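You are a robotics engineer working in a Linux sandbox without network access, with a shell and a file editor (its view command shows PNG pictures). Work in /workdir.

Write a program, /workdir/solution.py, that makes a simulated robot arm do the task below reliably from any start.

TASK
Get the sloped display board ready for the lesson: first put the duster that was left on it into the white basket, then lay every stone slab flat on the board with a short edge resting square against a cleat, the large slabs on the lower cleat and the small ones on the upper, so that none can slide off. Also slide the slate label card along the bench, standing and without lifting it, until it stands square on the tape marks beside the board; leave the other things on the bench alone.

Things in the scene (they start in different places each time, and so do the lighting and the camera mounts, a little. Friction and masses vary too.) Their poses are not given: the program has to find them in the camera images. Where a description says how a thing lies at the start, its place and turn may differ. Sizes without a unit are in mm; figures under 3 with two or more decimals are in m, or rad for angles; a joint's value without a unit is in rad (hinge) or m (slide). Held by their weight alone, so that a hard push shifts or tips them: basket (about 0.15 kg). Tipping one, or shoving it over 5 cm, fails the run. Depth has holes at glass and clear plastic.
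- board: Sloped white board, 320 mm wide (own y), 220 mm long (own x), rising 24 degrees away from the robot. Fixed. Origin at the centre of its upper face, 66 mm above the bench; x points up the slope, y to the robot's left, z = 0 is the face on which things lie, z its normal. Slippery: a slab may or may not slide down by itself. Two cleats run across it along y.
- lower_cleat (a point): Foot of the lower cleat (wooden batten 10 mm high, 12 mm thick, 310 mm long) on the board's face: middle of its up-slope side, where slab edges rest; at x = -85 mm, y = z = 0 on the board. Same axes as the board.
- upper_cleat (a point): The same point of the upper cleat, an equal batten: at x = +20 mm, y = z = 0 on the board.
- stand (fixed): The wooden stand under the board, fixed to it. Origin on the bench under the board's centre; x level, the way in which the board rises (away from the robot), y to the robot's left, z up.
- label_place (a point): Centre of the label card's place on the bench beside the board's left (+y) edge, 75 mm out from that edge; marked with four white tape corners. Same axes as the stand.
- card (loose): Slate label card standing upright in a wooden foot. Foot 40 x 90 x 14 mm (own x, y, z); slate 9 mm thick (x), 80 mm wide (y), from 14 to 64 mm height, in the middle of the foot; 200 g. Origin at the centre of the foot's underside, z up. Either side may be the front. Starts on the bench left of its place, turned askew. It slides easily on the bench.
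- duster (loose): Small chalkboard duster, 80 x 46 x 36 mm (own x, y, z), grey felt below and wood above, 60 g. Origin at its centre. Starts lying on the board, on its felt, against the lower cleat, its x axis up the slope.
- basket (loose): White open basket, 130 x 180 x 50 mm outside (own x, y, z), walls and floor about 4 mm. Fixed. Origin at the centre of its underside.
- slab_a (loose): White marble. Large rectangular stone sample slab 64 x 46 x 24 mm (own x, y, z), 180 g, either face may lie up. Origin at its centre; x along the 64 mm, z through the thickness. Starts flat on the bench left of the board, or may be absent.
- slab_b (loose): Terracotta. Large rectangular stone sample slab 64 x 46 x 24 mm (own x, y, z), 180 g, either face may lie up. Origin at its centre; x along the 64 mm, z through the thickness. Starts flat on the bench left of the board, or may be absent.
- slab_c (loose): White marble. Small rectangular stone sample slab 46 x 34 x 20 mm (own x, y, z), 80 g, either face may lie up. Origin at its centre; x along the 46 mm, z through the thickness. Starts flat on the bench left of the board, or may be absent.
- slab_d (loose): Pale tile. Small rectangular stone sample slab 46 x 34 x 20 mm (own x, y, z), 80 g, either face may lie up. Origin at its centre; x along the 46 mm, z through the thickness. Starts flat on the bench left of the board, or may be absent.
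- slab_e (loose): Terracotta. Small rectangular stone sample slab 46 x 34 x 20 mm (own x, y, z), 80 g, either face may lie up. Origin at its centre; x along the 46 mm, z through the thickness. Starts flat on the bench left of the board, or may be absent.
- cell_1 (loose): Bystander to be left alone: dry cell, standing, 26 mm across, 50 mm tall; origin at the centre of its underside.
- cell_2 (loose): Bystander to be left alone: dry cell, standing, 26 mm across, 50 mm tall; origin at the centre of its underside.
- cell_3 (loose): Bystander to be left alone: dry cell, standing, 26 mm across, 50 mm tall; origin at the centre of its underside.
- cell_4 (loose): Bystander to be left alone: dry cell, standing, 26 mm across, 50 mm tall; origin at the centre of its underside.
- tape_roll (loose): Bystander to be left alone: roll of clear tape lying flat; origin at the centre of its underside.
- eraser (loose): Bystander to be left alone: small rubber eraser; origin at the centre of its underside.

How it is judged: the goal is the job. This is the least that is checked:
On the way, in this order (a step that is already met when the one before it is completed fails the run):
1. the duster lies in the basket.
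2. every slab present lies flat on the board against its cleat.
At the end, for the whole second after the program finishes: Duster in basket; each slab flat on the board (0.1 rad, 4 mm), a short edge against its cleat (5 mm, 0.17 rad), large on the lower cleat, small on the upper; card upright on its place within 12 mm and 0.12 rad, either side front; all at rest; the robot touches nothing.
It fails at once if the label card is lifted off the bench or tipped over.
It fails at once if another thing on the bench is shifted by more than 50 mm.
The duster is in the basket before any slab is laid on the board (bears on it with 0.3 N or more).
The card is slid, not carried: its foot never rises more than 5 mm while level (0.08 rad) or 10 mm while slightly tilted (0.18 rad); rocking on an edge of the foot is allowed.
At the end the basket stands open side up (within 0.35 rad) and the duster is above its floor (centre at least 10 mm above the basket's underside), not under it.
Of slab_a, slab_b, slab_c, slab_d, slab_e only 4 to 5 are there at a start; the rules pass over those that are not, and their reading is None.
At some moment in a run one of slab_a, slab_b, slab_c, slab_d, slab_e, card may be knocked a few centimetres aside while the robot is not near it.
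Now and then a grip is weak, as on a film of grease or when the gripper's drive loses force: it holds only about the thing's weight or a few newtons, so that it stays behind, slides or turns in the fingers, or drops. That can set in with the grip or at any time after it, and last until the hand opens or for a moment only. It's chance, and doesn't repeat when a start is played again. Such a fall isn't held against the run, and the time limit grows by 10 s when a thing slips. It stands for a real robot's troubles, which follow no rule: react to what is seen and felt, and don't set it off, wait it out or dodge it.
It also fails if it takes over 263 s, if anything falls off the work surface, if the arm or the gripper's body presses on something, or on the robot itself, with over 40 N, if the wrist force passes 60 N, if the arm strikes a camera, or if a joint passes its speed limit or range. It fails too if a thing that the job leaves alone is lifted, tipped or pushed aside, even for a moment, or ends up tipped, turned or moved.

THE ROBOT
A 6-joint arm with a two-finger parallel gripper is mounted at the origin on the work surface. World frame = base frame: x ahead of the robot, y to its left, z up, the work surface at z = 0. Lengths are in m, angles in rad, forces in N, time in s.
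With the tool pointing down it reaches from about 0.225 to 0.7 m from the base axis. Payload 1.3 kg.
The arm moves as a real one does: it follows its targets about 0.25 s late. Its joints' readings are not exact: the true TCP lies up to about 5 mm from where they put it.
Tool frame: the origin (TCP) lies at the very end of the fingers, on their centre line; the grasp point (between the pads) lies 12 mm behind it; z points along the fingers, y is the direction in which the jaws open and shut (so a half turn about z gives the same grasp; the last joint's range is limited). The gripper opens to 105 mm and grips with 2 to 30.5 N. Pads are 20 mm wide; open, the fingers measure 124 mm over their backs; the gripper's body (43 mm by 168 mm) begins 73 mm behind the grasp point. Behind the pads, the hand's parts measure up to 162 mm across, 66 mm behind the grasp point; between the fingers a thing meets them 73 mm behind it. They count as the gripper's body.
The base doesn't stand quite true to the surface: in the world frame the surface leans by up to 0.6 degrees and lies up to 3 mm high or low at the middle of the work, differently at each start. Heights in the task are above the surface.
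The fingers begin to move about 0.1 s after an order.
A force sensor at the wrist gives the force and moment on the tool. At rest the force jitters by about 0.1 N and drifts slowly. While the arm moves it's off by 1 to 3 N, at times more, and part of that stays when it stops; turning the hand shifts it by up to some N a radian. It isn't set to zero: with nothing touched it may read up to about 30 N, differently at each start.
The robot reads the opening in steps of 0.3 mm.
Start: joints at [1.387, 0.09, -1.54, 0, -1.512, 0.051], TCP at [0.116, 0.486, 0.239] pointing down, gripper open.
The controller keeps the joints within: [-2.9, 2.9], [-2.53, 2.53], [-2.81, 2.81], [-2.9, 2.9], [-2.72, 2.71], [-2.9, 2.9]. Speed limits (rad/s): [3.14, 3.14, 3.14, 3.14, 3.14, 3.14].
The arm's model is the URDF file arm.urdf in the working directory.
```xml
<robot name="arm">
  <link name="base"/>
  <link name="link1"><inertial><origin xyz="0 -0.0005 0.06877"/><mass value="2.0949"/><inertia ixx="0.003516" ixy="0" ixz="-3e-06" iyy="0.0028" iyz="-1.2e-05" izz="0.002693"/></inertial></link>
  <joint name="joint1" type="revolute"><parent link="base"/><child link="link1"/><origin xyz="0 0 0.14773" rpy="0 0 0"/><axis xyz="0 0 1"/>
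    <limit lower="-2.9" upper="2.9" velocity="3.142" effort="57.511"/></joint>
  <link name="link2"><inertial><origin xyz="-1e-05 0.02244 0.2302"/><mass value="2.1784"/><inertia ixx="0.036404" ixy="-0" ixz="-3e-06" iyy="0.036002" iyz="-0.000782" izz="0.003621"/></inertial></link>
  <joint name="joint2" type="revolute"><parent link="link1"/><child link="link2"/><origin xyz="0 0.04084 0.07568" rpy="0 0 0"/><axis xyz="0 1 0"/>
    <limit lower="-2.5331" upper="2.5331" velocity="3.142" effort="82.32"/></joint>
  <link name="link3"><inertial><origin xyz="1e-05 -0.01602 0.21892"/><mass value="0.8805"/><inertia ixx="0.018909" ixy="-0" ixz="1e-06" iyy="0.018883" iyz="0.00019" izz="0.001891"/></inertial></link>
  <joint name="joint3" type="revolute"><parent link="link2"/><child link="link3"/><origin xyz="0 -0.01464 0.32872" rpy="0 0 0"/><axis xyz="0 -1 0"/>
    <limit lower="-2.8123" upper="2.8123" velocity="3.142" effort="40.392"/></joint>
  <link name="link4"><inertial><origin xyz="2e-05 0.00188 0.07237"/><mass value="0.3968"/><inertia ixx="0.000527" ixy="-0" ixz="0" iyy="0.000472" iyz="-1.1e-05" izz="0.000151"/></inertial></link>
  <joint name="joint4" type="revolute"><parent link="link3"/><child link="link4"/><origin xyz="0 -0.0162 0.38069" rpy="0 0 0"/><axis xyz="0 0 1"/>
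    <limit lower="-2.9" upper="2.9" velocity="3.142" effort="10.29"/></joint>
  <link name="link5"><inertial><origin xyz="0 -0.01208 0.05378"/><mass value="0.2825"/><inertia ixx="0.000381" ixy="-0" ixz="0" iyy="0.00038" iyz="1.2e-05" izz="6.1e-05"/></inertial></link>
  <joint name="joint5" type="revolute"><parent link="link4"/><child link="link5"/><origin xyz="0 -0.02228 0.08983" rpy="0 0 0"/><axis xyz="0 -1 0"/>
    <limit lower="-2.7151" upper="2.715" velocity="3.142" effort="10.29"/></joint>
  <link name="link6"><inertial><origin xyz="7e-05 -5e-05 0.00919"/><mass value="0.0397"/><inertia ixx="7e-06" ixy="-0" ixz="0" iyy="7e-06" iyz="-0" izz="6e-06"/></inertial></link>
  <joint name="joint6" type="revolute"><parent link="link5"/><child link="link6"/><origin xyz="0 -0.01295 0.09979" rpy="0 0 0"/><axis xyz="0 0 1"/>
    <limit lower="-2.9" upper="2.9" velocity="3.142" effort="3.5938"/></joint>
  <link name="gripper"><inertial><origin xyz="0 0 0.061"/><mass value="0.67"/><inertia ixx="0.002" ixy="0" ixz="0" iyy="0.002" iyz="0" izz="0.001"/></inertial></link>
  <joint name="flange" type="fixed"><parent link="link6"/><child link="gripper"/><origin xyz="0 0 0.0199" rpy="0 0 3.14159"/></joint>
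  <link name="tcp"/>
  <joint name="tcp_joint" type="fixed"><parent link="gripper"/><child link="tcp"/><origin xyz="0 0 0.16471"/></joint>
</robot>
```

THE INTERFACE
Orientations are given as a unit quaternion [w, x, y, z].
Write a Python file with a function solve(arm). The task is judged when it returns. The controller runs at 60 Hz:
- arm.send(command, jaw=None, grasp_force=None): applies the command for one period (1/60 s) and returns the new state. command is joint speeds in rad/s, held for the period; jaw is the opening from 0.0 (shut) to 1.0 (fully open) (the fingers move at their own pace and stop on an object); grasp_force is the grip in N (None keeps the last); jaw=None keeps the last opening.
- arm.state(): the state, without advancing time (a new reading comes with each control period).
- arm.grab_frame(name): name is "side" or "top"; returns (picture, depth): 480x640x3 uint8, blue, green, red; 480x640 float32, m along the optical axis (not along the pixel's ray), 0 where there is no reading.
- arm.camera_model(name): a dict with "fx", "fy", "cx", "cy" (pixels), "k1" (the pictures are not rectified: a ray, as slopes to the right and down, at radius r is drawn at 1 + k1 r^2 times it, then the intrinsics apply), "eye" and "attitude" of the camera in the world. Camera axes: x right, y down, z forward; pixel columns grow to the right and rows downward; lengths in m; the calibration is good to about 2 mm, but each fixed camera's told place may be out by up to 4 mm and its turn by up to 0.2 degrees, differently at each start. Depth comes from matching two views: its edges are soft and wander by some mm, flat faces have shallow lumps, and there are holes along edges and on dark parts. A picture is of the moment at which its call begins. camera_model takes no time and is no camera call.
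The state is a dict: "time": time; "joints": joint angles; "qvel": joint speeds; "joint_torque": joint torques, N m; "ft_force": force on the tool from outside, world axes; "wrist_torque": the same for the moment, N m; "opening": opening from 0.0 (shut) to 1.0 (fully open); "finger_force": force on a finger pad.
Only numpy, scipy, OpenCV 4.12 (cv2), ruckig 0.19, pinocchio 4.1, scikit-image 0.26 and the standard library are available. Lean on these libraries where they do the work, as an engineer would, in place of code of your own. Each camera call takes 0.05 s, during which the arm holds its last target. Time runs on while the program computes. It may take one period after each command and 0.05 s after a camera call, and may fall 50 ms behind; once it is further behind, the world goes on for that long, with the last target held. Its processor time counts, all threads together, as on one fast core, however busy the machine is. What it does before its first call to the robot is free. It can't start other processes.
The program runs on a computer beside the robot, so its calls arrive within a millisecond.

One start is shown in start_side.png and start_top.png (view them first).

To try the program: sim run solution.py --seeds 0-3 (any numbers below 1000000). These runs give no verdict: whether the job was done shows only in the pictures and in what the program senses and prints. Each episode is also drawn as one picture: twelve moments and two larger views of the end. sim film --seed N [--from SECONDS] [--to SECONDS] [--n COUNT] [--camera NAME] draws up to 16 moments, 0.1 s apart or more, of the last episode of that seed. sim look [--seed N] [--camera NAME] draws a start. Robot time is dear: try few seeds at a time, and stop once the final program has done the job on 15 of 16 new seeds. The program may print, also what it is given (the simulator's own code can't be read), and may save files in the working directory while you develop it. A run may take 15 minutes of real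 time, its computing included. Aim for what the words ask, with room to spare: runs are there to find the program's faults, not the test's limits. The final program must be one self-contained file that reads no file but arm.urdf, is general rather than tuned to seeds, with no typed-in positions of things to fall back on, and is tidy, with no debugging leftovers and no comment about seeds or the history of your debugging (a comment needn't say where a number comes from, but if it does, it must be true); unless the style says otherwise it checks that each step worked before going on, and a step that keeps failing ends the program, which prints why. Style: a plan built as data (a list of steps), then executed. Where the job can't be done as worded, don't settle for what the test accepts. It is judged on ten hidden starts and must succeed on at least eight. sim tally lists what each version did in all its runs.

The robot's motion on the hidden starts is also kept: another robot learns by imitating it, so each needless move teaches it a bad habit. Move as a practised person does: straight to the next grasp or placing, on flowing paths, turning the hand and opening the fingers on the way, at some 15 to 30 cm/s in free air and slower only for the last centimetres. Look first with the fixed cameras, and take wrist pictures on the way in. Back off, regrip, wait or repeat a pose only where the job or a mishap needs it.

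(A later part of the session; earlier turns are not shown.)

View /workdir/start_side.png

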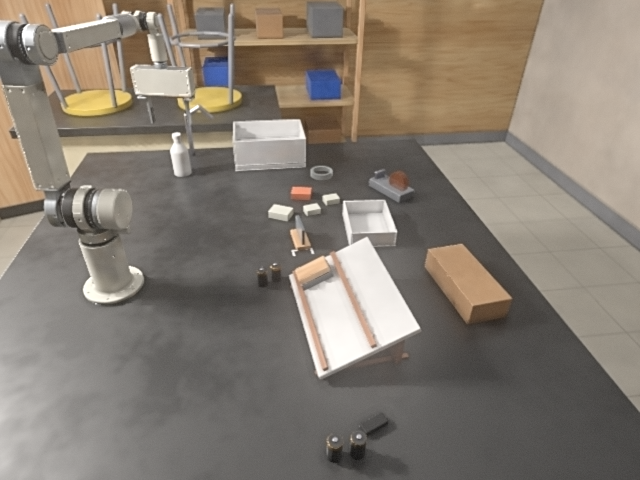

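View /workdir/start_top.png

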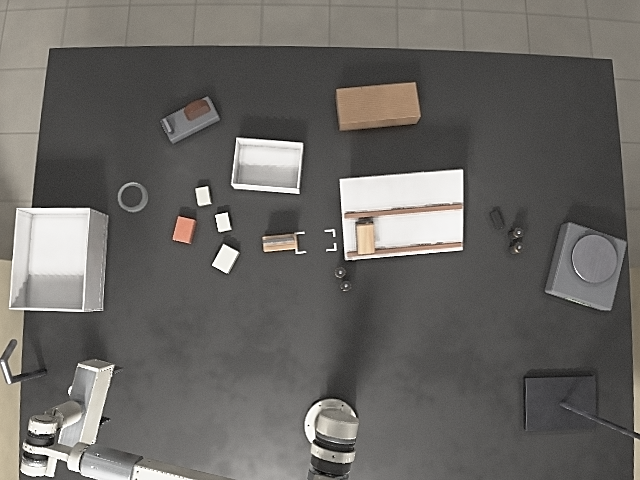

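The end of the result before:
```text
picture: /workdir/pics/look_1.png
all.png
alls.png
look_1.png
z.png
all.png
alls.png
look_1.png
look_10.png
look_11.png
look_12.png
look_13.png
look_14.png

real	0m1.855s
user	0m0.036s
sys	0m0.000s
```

```bash
cd /workdir; cat > v2.py <<'E'
import cv2,numpy as np
ims=[]
for i in range(1,41):
    a=cv2.imread(f'pics/look_{i}.png');
    if i==1:print(a.shape)
    a=a[100:340,120:500].copy();cv2.putText(a,str(i+7),(5,20),0,.6,(0,255,255),2);ims.append(a)
for k in range(2):
    cv2.imwrite(f'pics/m{k}.png',np.vstack([np.hstack(ims[k*20+i:k*20+i+4]) for i in range(0,20,4)]))
E
python3 v2.py
```

View /workdir/pics/m0.png

View /workdir/pics/m1.png

```text
(480, 640, 3)
```

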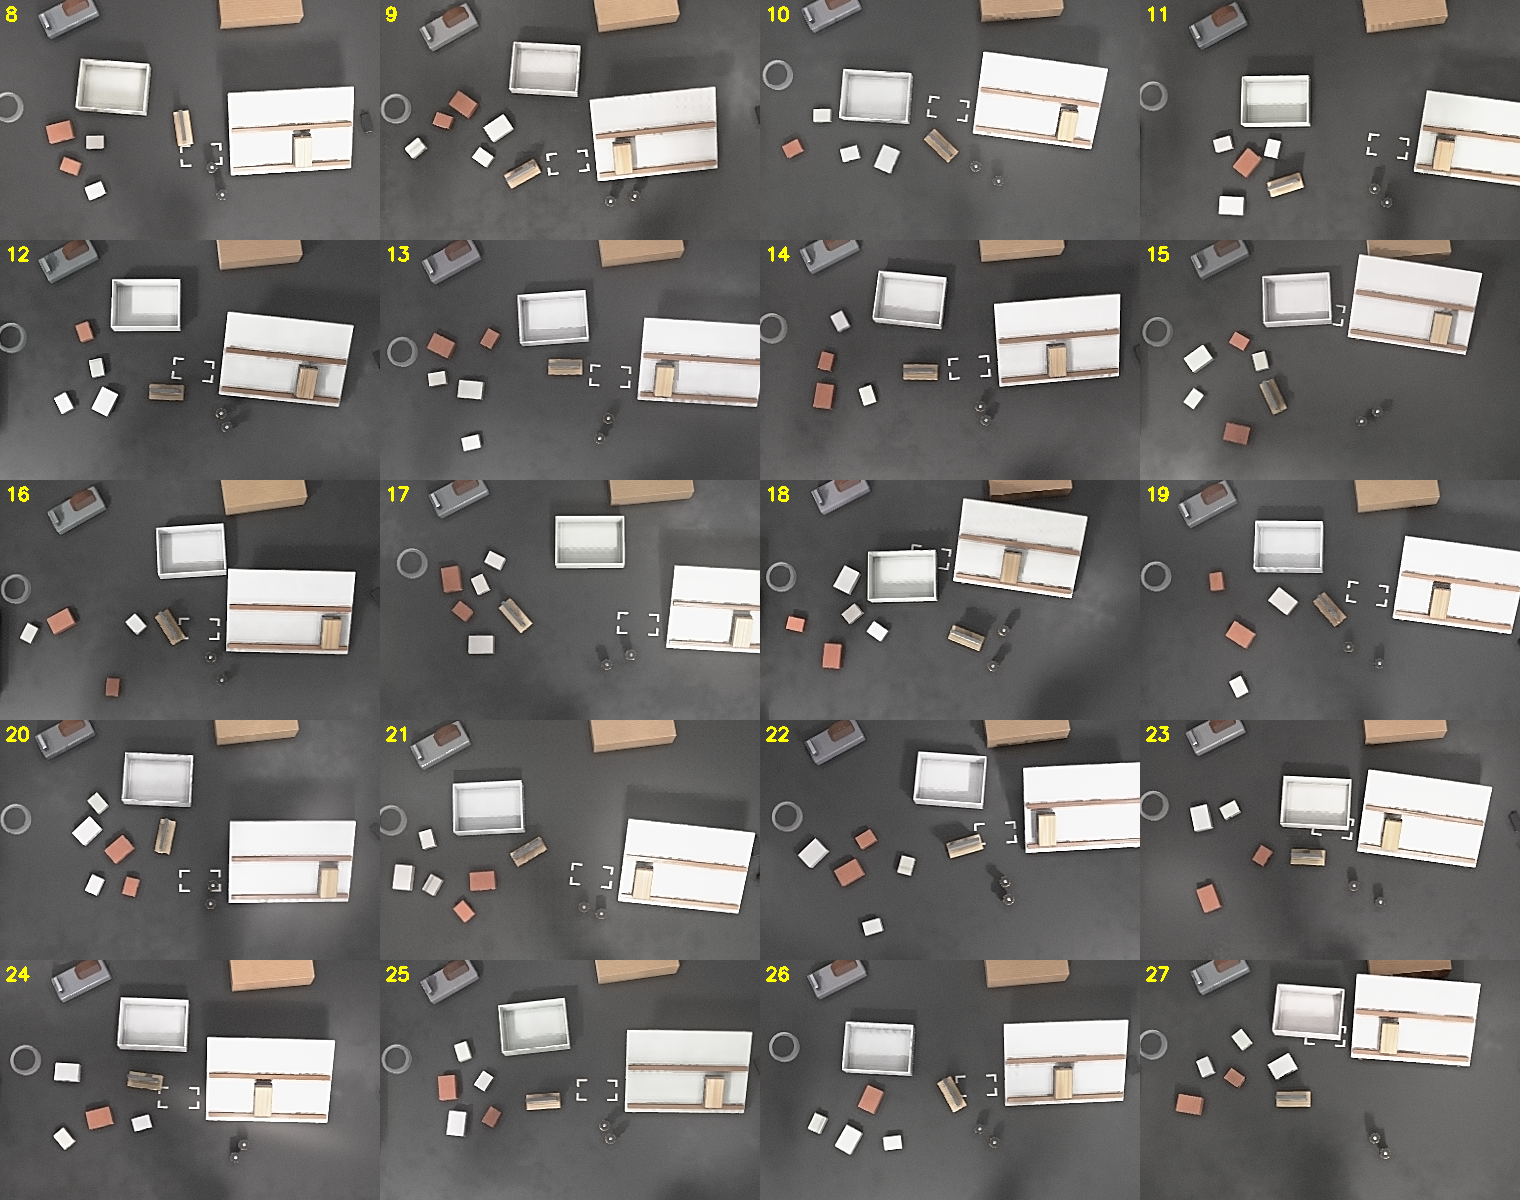

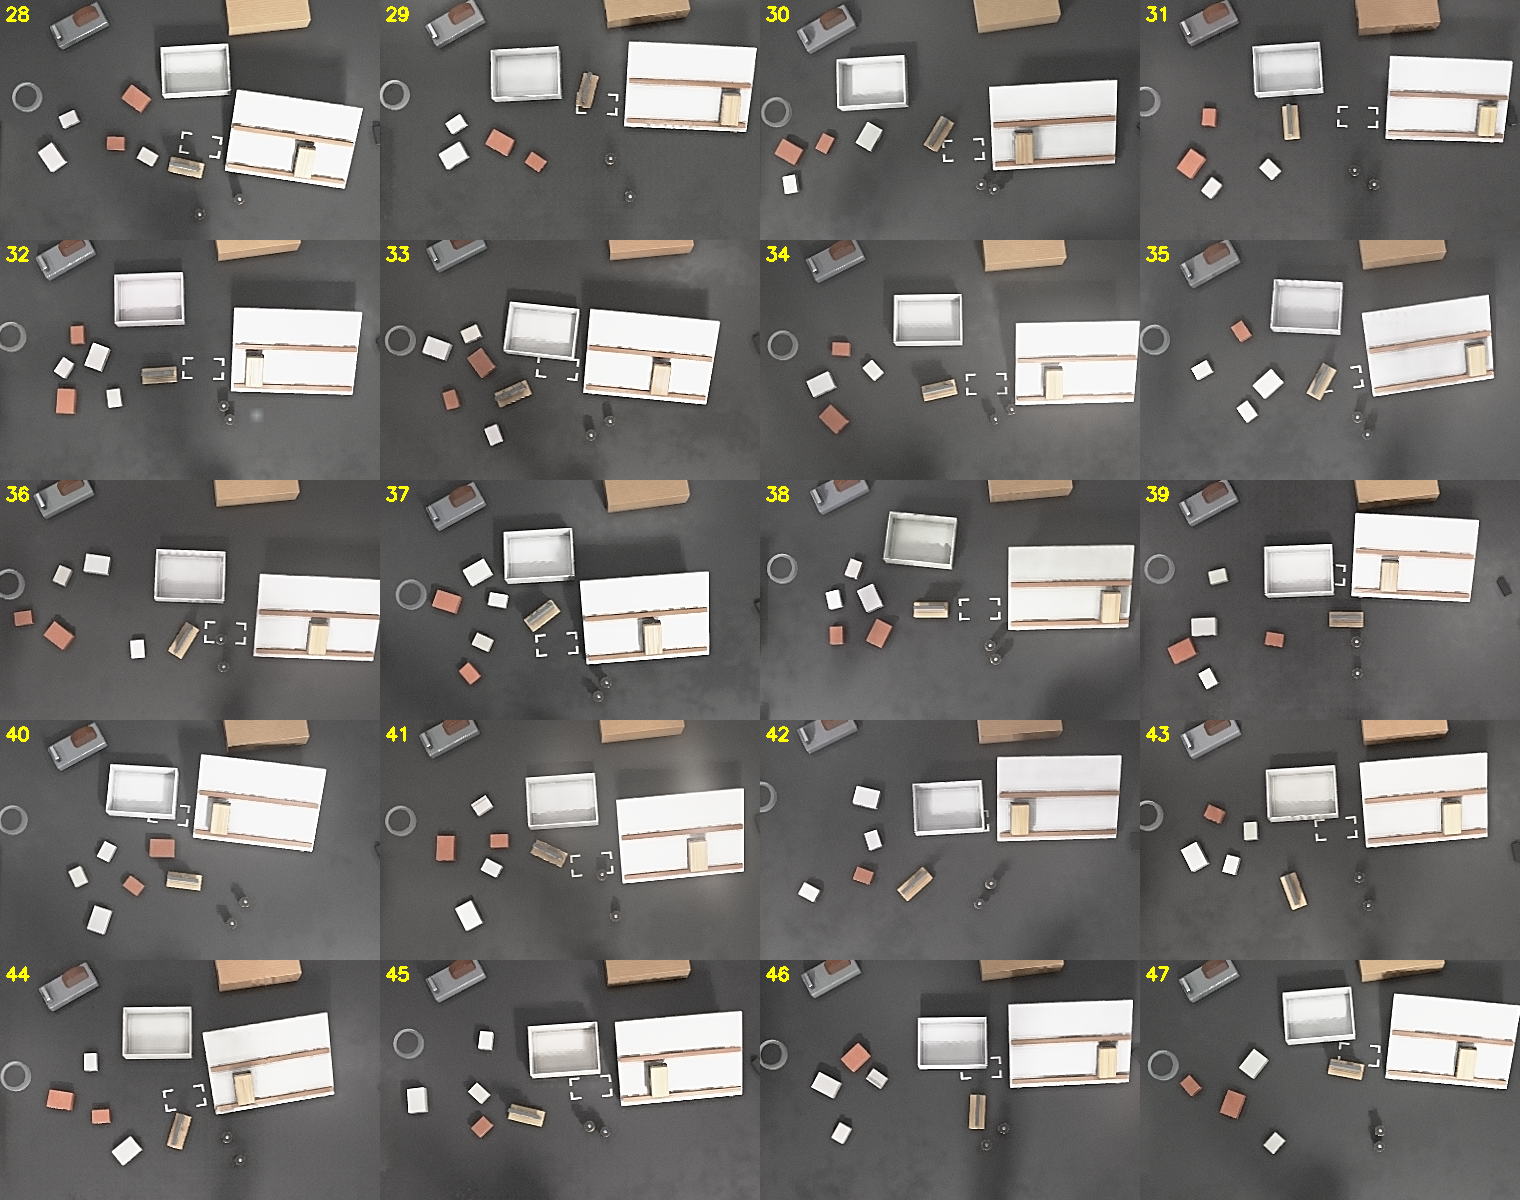

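```bash
cd /workdir; cat > idn.py <<'E'
import pickle,numpy as np,pinocchio as pin
from scipy.spatial.transform import Rotation as Rot
M=pin.buildModelFromUrdf("arm.urdf");D=M.createData();F=M.getFrameId("tcp")
def fk(q):
    pin.framesForwardKinematics(M,D,q);return D.oMf[F].translation.copy(),D.oMf[F].rotation.copy()
def ik(q,p,R):
    q=q.copy()
    for _ in range(4):
        a,B=fk(q);e=np.r_[p-a,pin.log3(R@B.T)]
        J=pin.computeFrameJacobian(M,D,q,F,pin.LOCAL_WORLD_ALIGNED);q+=np.linalg.solve(J,e)
    return q
def down(y):
    return Rot.from_euler('z',y).as_matrix()@np.diag([-1.,1,-1])
def solve(arm):
    log=[];pics=[]
    S={'q':arm.state()['joints'].copy(),'j':1.,'f':10}
    print(fk(S['q']))
    def tick(q):
        s=arm.send((q-S['q'])*60,S['j'],S['f']);S['q']=q;log.append((q.copy(),S['j'],s));return s
    def mv(p,R,T):
        a,B=fk(S['q']);w=pin.log3(B.T@R);n=int(T*60)
        for i in range(1,n+1):
            u=i/n;u=u**3*(10-15*u+6*u*u);tick(ik(S['q'],a+(np.array(p)-a)*u,B@pin.exp3(w*u)))
    def wait(T):
        for i in range(int(T*60)):tick(S['q'])
    def pic():pics.append((arm.state(),arm.grab_frame('side'),arm.grab_frame('top')))
    pic()
    mv([.4,.2,.3],down(.3),1.8);wait(.7);pic()
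    mv([.33,-.5,.4],down(-np.pi/2),3);wait(.7);pic()
    for j in(.65,.35,0.08):
        S['j']=j;wait(1);pic()
    mv([.33,-.5,.4],down(0),1.5);wait(.6);pic()
    S['j']=0
    mv([.28,-.28,.03],down(0),2);wait(.7);pic()
    f0=arm.state()['ft_force'];p,R=fk(S['q'])
    for i in range(200):
        p[2]-=.02/60;s=tick(ik(S['q'],p,R))
        if s['ft_force'][2]-f0[2]>4:break
    wait(1);mv([.28,-.28,.05],down(0),.7);wait(.6)
    pickle.dump((log,pics,arm.camera_model('side'),arm.camera_model('top')),open('data/id.pkl','wb'))
E
sim run idn.py --seeds 1
cat > v3.py <<'E'
from idn import *
import cv2
np.set_printoptions(precision=4,suppress=True,linewidth=170)
log,pics,ms,mt=pickle.load(open('data/id.pkl','rb'))
cv2.imwrite('pics/g.png',np.vstack([np.hstack([pics[i][1][0] for i in r]) for r in((2,3),(4,5),(6,7))]))
cv2.imwrite('pics/g2.png',np.hstack([pics[i][2][0] for i in (1,7)]))
for i,(q,j,s) in enumerate(log):
    if i<160 and i%6==0 or (i>len(log)-190 and i%3==0) or (370<i<560 and i%4==0):print(i,round(s['time'],2),fk(q)[0]*1e3,fk(s['joints'])[0]*1e3,s['ft_force']-log[0][2]['ft_force'],j,round(s['opening'],3),round(s['finger_force'],1))
E
python3 v3.py
```

View /workdir/pics/g.png

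View /workdir/pics/g2.png

```text
seed 1: ran (20.06 s, 0.07 s of it while the program computed)
  peaks (forces smoothed over 0.04 s; joint_speed as a share of its limit): {'wrist_N': 38.7, 'joint_speed': 0.97}
  printed:
    (array([0.11615436, 0.48563023, 0.23719933]), array([[ 2.32643866e-01,  9.72561799e-01, -6.15809742e-04],
           [ 9.72558143e-01, -2.32644680e-01, -2.66684403e-03],
           [-2.73693549e-03,  2.15141278e-05, -9.99996254e-01]]))
seed 1 drawn, picture: /workdir/pics/film_9_1.png
1 run
0 0.12 [116.1566 485.628  237.1998] [116.1537 485.6255 237.1935] [0. 0. 0.] 1.0 1.0 0.0
6 0.22 [116.854  484.9262 237.3541] [116.1539 485.6268 237.1954] [-0.1746  0.0682  0.2415] 1.0 1.0 0.0
12 0.32 [120.254  481.5048 238.1064] [116.1587 485.6282 237.1975] [-0.2676  0.0215  0.3121] 1.0 1.0 0.0
18 0.42 [127.818  473.8932 239.7799] [116.6739 485.4687 237.2441] [-0.2525  0.4961 -0.0753] 1.0 1.0 0.0
24 0.52 [140.2687 461.3643 242.5346] [119.9354 483.1289 238.4504] [-1.0278  1.1731  0.6584] 1.0 1.0 0.0
30 0.62 [157.6977 443.8257 246.3908] [126.5961 476.6031 239.9756] [-1.2919  1.4574 -0.4276] 1.0 1.0 0.0
36 0.72 [179.6738 421.7114 251.253 ] [137.6391 465.7522 242.3597] [ 0.6213  0.7439 -1.7608] 1.0 1.0 0.0
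42 0.82 [205.3514 395.8724 256.9341] [153.4635 450.333  245.8619] [-0.294   1.6477 -0.8514] 1.0 1.0 0.0
48 0.92 [233.5783 367.4681 263.1793] [173.8611 430.5365 250.4194] [-0.6559  1.7755 -1.0588] 1.0 1.0 0.0
54 1.02 [263.0039 337.8574 269.6897] [198.1506 406.9667 255.8352] [0.928  1.0097 1.0463] 1.0 1.0 0.0
60 1.12 [292.1878 308.49   276.1466] [225.3059 380.5332 261.8639] [-0.6447  1.8773 -0.6579] 1.0 1.0 0.0
66 1.22 [319.7074 280.7974 282.2353] [253.9588 352.4173 268.2223] [ 0.9566  3.8507 -0.6585] 1.0 1.0 0.0
72 1.32 [344.2663 256.0841 287.6689] [282.4496 323.5843 273.9639] [1.3269 3.9725 2.391 ] 1.0 1.0 0.0
78 1.42 [364.8024 235.4189 292.2126] [308.9427 295.0113 277.7711] [ 2.6521  4.6161 -0.562 ] 1.0 1.0 0.0
84 1.52 [380.5963 219.5257 295.7069] [333.4144 269.3966 285.2663] [0.7934 4.0668 0.9096] 1.0 1.0 0.0
90 1.62 [391.379  208.6752 298.0926] [354.6332 247.4072 291.3289] [-1.3303  7.9585 -1.7306] 1.0 1.0 0.0
96 1.72 [397.4404 202.5757 299.4337] [371.5657 229.5698 295.2177] [-0.9896  5.3323 -0.3577] 1.0 1.0 0.0
102 1.82 [399.7375 200.2641 299.9419] [383.9322 216.4265 297.9446] [0.0799 7.2868 0.9199] 1.0 1.0 0.0
108 1.92 [400. 200. 300.] [391.8535 207.9239 299.6734] [-0.4506  6.3602  0.801 ] 1.0 1.0 0.0
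114 2.02 [400. 200. 300.] [396.0659 203.3321 300.582 ] [-0.9212  6.4369 -0.0945] 1.0 1.0 0.0
120 2.12 [400. 200. 300.] [398.1002 201.4052 301.0414] [-1.055   6.6599 -0.19  ] 1.0 1.0 0.0
126 2.22 [400. 200. 300.] [399.1909 200.7595 301.2138] [-0.7954  6.3198 -0.2682] 1.0 1.0 0.0
132 2.32 [400. 200. 300.] [399.7677 200.516  301.2335] [-0.6348  6.8519  0.1495] 1.0 1.0 0.0
138 2.42 [400. 200. 300.] [400.0839 200.3958 301.224 ] [-0.9075  6.5274  0.0608] 1.0 1.0 0.0
144 2.52 [400. 200. 300.] [400.2619 200.3163 301.227 ] [-1.1403  6.5398  0.0427] 1.0 1.0 0.0
150 2.72 [399.9999 199.9988 300.0002] [400.4215 200.2216 301.2563] [-0.9597  6.6858  0.002 ] 1.0 1.0 0.0
156 2.82 [399.9612 199.6119 300.0554] [400.4499 200.1983 301.2572] [-1.1867  6.5225  0.1087] 1.0 1.0 0.0
372 6.52 [ 330. -500.  400.] [ 330.0515 -500.093   401.2999] [0.084  0.5602 0.0863] 0.65 1.0 0.0
376 6.58 [ 330. -500.  400.] [ 330.0487 -500.1092  401.2857] [0.2081 0.5649 0.0925] 0.65 1.0 0.0
380 6.65 [ 330. -500.  400.] [ 330.047  -500.118   401.2809] [0.1817 0.7596 0.0332] 0.65 0.952 0.0
384 6.72 [ 330. -500.  400.] [ 330.0381 -500.1294  401.2853] [ 0.2958  0.6151 -0.0094] 0.65 0.832 0.0
388 6.78 [ 330. -500.  400.] [ 330.0437 -500.1316  401.2791] [0.2902 0.5767 0.0267] 0.65 0.707 0.0
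392 6.85 [ 330. -500.  400.] [ 330.0431 -500.1332  401.2822] [0.308  0.6982 0.1565] 0.65 0.665 0.0
396 6.92 [ 330. -500.  400.] [ 330.0423 -500.1343  401.2876] [ 0.0541  0.7903 -0.0442] 0.65 0.655 0.0
400 6.98 [ 330. -500.  400.] [ 330.0364 -500.1384  401.2893] [ 0.2332  0.6369 -0.1471] 0.65 0.652 0.0
404 7.05 [ 330. -500.  400.] [ 330.0399 -500.1348  401.2825] [ 0.354   0.509  -0.1163] 0.65 0.652 0.0
408 7.12 [ 330. -500.  400.] [ 330.0775 -500.1098  401.285 ] [0.0235 0.8195 0.1993] 0.65 0.649 0.0
412 7.18 [ 330. -500.  400.] [ 330.0792 -500.1131  401.2812] [ 0.0849  0.5145 -0.0279] 0.65 0.649 0.0
416 7.25 [ 330. -500.  400.] [ 330.0736 -500.1165  401.2811] [0.1117 0.6832 0.1467] 0.65 0.649 0.0
420 7.32 [ 330. -500.  400.] [ 330.0854 -500.1111  401.2759] [0.345  0.5905 0.3303] 0.65 0.649 0.0
424 7.38 [ 330. -500.  400.] [ 330.0786 -500.1151  401.2813] [0.2733 0.797  0.1385] 0.65 0.649 0.0
428 7.45 [ 330. -500.  400.] [ 330.075  -500.1154  401.2874] [0.4415 0.6224 0.0022] 0.65 0.649 0.0
432 7.62 [ 330. -500.  400.] [ 330.0799 -500.1121  401.2823] [ 0.1067  0.8924 -0.0343] 0.35 0.649 0.0
436 7.68 [ 330. -500.  400.] [ 330.0755 -500.1127  401.2787] [0.279  0.529  0.2426] 0.35 0.649 0.0
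440 7.75 [ 330. -500.  400.] [ 330.0841 -500.1124  401.2792] [0.2602 0.4518 0.2143] 0.35 0.603 0.0
444 7.82 [ 330. -500.  400.] [ 330.0784 -500.1124  401.2833] [0.2278 0.6371 0.3231] 0.35 0.484 0.0
448 7.88 [ 330. -500.  400.] [ 330.0797 -500.1121  401.2817] [0.1952 0.611  0.1707] 0.35 0.384 0.0
452 7.95 [ 330. -500.  400.] [ 330.0794 -500.1138  401.2789] [0.2749 0.6417 0.0145] 0.35 0.358 0.0
456 8.02 [ 330. -500.  400.] [ 330.0792 -500.1112  401.288 ] [0.2304 0.6581 0.3156] 0.35 0.352 0.0
460 8.08 [ 330. -500.  400.] [ 330.0789 -500.112   401.2831] [0.3563 0.562  0.2366] 0.35 0.352 0.0
464 8.15 [ 330. -500.  400.] [ 330.077  -500.115   401.2775] [0.2085 0.7368 0.1962] 0.35 0.352 0.0
468 8.22 [ 330. -500.  400.] [ 330.084  -500.1113  401.2796] [ 0.258   0.8177 -0.0759] 0.35 0.348 0.0
472 8.28 [ 330. -500.  400.] [ 330.0835 -500.1116  401.2847] [0.2442 0.7732 0.0375] 0.35 0.348 0.0
476 8.35 [ 330. -500.  400.] [ 330.0781 -500.1104  401.2827] [0.2895 0.6338 0.1094] 0.35 0.348 0.0
480 8.42 [ 330. -500.  400.] [ 330.08   -500.1145  401.2832] [0.2907 0.624  0.226 ] 0.35 0.348 0.0
484 8.48 [ 330. -500.  400.] [ 330.0771 -500.1149  401.2757] [ 0.3384  0.63   -0.0262] 0.35 0.348 0.0
488 8.55 [ 330. -500.  400.] [ 330.0779 -500.1128  401.2795] [0.3695 0.8118 0.2733] 0.35 0.348 0.0
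492 8.72 [ 330. -500.  400.] [ 330.0785 -500.1155  401.2747] [0.196  0.7402 0.0211] 0.08 0.348 0.0
496 8.78 [ 330. -500.  400.] [ 330.0819 -500.1129  401.2856] [0.1256 0.712  0.0653] 0.08 0.348 0.0
500 8.85 [ 330. -500.  400.] [ 330.081  -500.1123  401.2821] [0.3677 0.8066 0.0255] 0.08 0.303 0.0
504 8.92 [ 330. -500.  400.] [ 330.0753 -500.1151  401.2827] [0.138  0.7795 0.0397] 0.08 0.184 0.0
508 8.98 [ 330. -500.  400.] [ 330.0768 -500.1115  401.2785] [0.1884 0.8487 0.1093] 0.08 0.106 0.0
512 9.05 [ 330. -500.  400.] [ 330.0786 -500.1139  401.2872] [0.2519 0.6763 0.1316] 0.08 0.087 0.0
516 9.12 [ 330. -500.  400.] [ 330.0789 -500.1119  401.2799] [0.3156 0.6582 0.1665] 0.08 0.081 0.0
520 9.18 [ 330. -500.  400.] [ 330.0748 -500.1126  401.2827] [0.4363 0.6243 0.1472] 0.08 0.081 0.0
524 9.25 [ 330. -500.  400.] [ 330.0798 -500.1136  401.2763] [0.4815 0.8656 0.0973] 0.08 0.081 0.0
528 9.32 [ 330. -500.  400.] [ 330.0732 -500.1131  401.2832] [0.1467 0.8034 0.033 ] 0.08 0.081 0.0
532 9.38 [ 330. -500.  400.] [ 330.084  -500.1113  401.2831] [0.0676 0.6148 0.1407] 0.08 0.081 0.0
536 9.45 [ 330. -500.  400.] [ 330.0777 -500.1155  401.2814] [0.2437 0.6094 0.275 ] 0.08 0.081 0.0
540 9.52 [ 330. -500.  400.] [ 330.0786 -500.1141  401.2817] [0.2737 0.7622 0.2275] 0.08 0.081 0.0
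544 9.58 [ 330. -500.  400.] [ 330.0752 -500.1155  401.2837] [0.1457 0.6285 0.0508] 0.08 0.081 0.0
548 9.65 [ 330. -500.  400.] [ 330.0769 -500.112   401.2843] [0.3718 0.6414 0.0888] 0.08 0.081 0.0
552 9.82 [ 330. -500.  400.] [ 330.0779 -500.1134  401.2812] [0.3116 0.7642 0.1092] 0.08 0.081 0.0
556 9.88 [ 330. -500.  400.] [ 330.0795 -500.1114  401.2875] [0.3418 0.7048 0.2255] 0.08 0.081 0.0
885 15.57 [ 280.     -280.       14.6667] [ 281.0687 -280.9461   20.8466] [ 0.9521  1.9307 -0.0985] 0 0.003 0.0
888 15.62 [ 280.     -280.       13.6667] [ 281.0383 -280.9165   19.7378] [1.0313 1.7854 0.0582] 0 0.003 0.0
891 15.67 [ 280.     -280.       12.6667] [ 281.021  -280.9017   18.6674] [ 0.819   1.9548 -0.3188] 0 0.003 0.0
894 15.72 [ 280.     -280.       11.6667] [ 281.0055 -280.8895   17.611 ] [ 1.2447  2.0741 -0.1868] 0 0.003 0.0
897 15.77 [ 280.     -280.       10.6667] [ 280.9947 -280.8809   16.5705] [ 1.3277  2.3423 -0.4709] 0 0.003 0.0
900 15.82 [ 280.     -280.        9.6667] [ 280.9883 -280.8745   15.5476] [ 1.2111  1.788  -0.4617] 0 0.003 0.0
903 15.87 [ 280.     -280.        8.6667] [ 280.9902 -280.8762   14.5346] [0.9223 1.4882 0.0824] 0 0.003 0.0
906 15.92 [ 280.     -280.        7.6667] [ 280.9823 -280.8708   13.5164] [1.4353 2.0557 0.0396] 0 0.003 0.0
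909 15.97 [ 280.     -280.        6.6667] [ 280.9865 -280.8741   12.5129] [1.0348 1.7895 0.4704] 0 0.003 0.0
912 16.02 [ 280.     -280.        5.6667] [ 280.983  -280.8752   11.5052] [1.2486 1.7444 0.2312] 0 0.003 0.0
915 16.07 [ 280.     -280.        4.6667] [ 280.9851 -280.8695   10.5009] [ 0.7858  1.6007 -0.3408] 0 0.003 0.0
918 16.12 [ 280.     -280.        3.6667] [ 280.9873 -280.8713    9.4982] [ 0.8677  1.5402 -0.196 ] 0 0.003 0.0
921 16.17 [ 280.     -280.        2.6667] [ 280.9909 -280.8777    8.4995] [1.1045 2.353  0.3682] 0 0.003 0.0
924 16.22 [ 280.     -280.        1.6667] [ 280.9907 -280.8733    7.4906] [ 0.8014  1.6107 -0.001 ] 0 0.003 0.0
927 16.27 [ 280.     -280.        0.6667] [ 280.9918 -280.8759    6.4886] [1.1554 2.4064 0.0549] 0 0.003 0.0
930 16.32 [ 280.     -280.       -0.3333] [ 280.998  -280.885     5.4941] [1.4937 2.322  0.2664] 0 0.003 0.0
933 16.37 [ 280.     -280.       -1.3333] [ 280.9926 -280.8773    4.485 ] [1.0176 1.8006 0.087 ] 0 0.003 0.0
936 16.42 [ 280.     -280.       -1.6667] [ 281.0371 -280.9306    4.3726] [-2.6678  7.0617 14.6686] 0 0.003 7.0
939 16.47 [ 280.     -280.       -1.6667] [ 281.0396 -280.9327    4.3461] [-3.9612  8.3092 20.3628] 0 0.003 10.2
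942 16.52 [ 280.     -280.       -1.6667] [ 281.0468 -280.934     4.3257] [-5.8377  9.9865 25.6699] 0 0.003 12.8
945 16.57 [ 280.     -280.       -1.6667] [ 281.0519 -280.9368    4.3144] [-7.1396 11.3382 29.2481] 0 0.003 14.5
948 16.62 [ 280.     -280.       -1.6667] [ 281.0555 -280.9412    4.3082] [-7.8603 12.5734 31.472 ] 0 0.003 15.6
951 16.67 [ 280.     -280.       -1.6667] [ 281.0558 -280.9431    4.3031] [-8.602  12.9791 32.5928] 0 0.003 16.3
954 16.72 [ 280.     -280.       -1.6667] [ 281.0534 -280.9441    4.2979] [-9.0277 13.6677 33.6431] 0 0.003 16.7
957 16.77 [ 280.     -280.       -1.6667] [ 281.0596 -280.9427    4.2983] [-9.5173 13.6277 34.169 ] 0 0.003 17.0
960 16.82 [ 280.     -280.       -1.6667] [ 281.0558 -280.9461    4.2956] [-9.8485 13.9012 34.7448] 0 0.003 17.1
963 16.87 [ 280.     -280.       -1.6667] [ 281.0606 -280.9499    4.3024] [-9.5395 13.9155 34.7464] 0 0.003 17.2
966 16.92 [ 280.     -280.       -1.6667] [ 281.0551 -280.9433    4.2912] [-9.7624 14.1203 34.9582] 0 0.003 17.3
969 16.97 [ 280.     -280.       -1.6667] [ 281.0579 -280.9476    4.2948] [-9.7154 14.1037 34.9377] 0 0.003 17.4
972 17.02 [ 280.     -280.       -1.6667] [ 281.0642 -280.9507    4.3014] [-9.837  14.2836 34.896 ] 0 0.003 17.4
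975 17.07 [ 280.     -280.       -1.6667] [ 281.0611 -280.9441    4.2972] [-9.9905 14.143  34.8292] 0 0.003 17.4
978 17.12 [ 280.     -280.       -1.6667] [ 281.0573 -280.9471    4.2974] [-9.8082 14.1819 34.971 ] 0 0.003 17.4
981 17.17 [ 280.     -280.       -1.6667] [ 281.0571 -280.9449    4.2967] [-10.0458  13.9025  34.9806] 0 0.003 17.4
984 17.22 [ 280.     -280.       -1.6667] [ 281.059  -280.9488    4.2964] [-9.9707 14.1335 35.153 ] 0 0.003 17.4
987 17.27 [ 280.     -280.       -1.6667] [ 281.0614 -280.9472    4.2971] [-9.8079 14.2303 34.9776] 0 0.003 17.4
990 17.32 [ 280.     -280.       -1.6667] [ 281.0617 -280.9495    4.299 ] [-9.9057 14.3089 35.198 ] 0 0.003 17.4
993 17.37 [ 280.     -280.       -1.6667] [ 281.061  -280.9449    4.2956] [-9.6877 14.0966 34.9543] 0 0.003 17.4
996 17.42 [ 280.     -280.       -1.6148] [ 281.0535 -280.9472    4.2912] [-10.031   14.4488  35.0386] 0 0.003 17.4
999 17.47 [ 280.     -280.       -0.9432] [ 281.055  -280.9468    4.2977] [-9.9738 14.2743 35.0218] 0 0.003 17.4
1002 17.52 [ 280.     -280.        0.9614] [ 281.0572 -280.9454    4.2934] [-9.7855 14.1897 35.022 ] 0 0.003 17.4
1005 17.57 [ 280.     -280.        4.3508] [ 281.0556 -280.9437    4.2945] [-9.8744 14.195  35.2043] 0 0.003 17.4
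1008 17.62 [ 280.    -280.       9.177] [ 281.0558 -280.9466    4.2947] [-9.9541 14.3338 35.0149] 0 0.003 17.4
1011 17.67 [ 280.     -280.       15.1612] [ 281.0521 -280.9372    4.3071] [-8.2548 12.517  31.9214] 0 0.003 15.9
1014 17.72 [ 280.     -280.       21.8636] [ 281.033  -280.9223    4.3541] [-3.0812  7.325  17.9437] 0 0.003 9.0
1017 17.77 [ 280.     -280.       28.7519] [ 280.81   -280.7127    4.5518] [ 1.3535  1.2043 -0.3349] 0 0.003 0.0
1020 17.82 [ 280.    -280.      35.271] [ 279.3684 -279.4485    6.1126] [ 1.4136  1.8845 -1.1603] 0 0.003 0.0
1023 17.87 [ 280.     -280.       40.9115] [ 277.956  -278.2126    9.3155] [ 1.9809  2.2132 -0.1717] 0 0.003 0.0
1026 17.92 [ 280.     -280.       45.2797] [ 277.6059 -277.906    14.5041] [ 1.7703  2.5478 -0.5778] 0 0.003 0.0
1029 17.97 [ 280.     -280.       48.1662] [ 278.2047 -278.4338   21.0945] [ 1.976   2.3331 -0.1503] 0 0.003 0.0
1032 18.02 [ 280.    -280.      49.615] [ 279.1134 -279.2306   28.0014] [1.2069 2.1854 0.2507] 0 0.003 0.0
1035 18.07 [ 280.     -280.       49.9933] [ 279.9308 -279.9601   34.3679] [2.0218 2.7084 1.07  ] 0 0.003 0.0
1038 18.12 [ 280. -280.   50.] [ 280.5151 -280.4673   39.65  ] [1.9252 1.8306 0.7012] 0 0.003 0.0
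1041 18.17 [ 280. -280.   50.] [ 280.8472 -280.7594   43.6185] [0.8581 1.9155 0.5915] 0 0.003 0.0
1044 18.22 [ 280. -280.   50.] [ 280.9591 -280.8613   46.3257] [1.6143 1.8633 0.9095] 0 0.003 0.0
1047 18.27 [ 280. -280.   50.] [ 280.9277 -280.8356   48.023 ] [1.5618 1.9871 0.3101] 0 0.003 0.0
1050 18.32 [ 280. -280.   50.] [ 280.8397 -280.7523   49.0446] [ 1.4587  2.1601 -0.0854] 0 0.003 0.0
1053 18.37 [ 280. -280.   50.] [ 280.756  -280.6822   49.6636] [1.5007 1.7374 0.2038] 0 0.003 0.0
1056 18.42 [ 280. -280.   50.] [ 280.7056 -280.6354   50.0582] [1.0617 1.7577 0.105 ] 0 0.003 0.0
1059 18.47 [ 280. -280.   50.] [ 280.6856 -280.6179   50.3203] [1.1151 1.7616 0.3852] 0 0.003 0.0
1062 18.52 [ 280. -280.   50.] [ 280.7211 -280.5801   50.5032] [1.1396 1.9032 0.1944] 0 0.003 0.0
1065 18.57 [ 280. -280.   50.] [ 280.7591 -280.5854   50.6499] [0.895  1.8789 0.3113] 0 0.003 0.0
1068 18.62 [ 280. -280.   50.] [ 280.7922 -280.5969   50.7609] [ 1.4618  2.1369 -0.0796] 0 0.003 0.0
1071 18.67 [ 280. -280.   50.] [ 280.8283 -280.6158   50.8513] [ 1.1894  1.7034 -0.1474] 0 0.003 0.0
```

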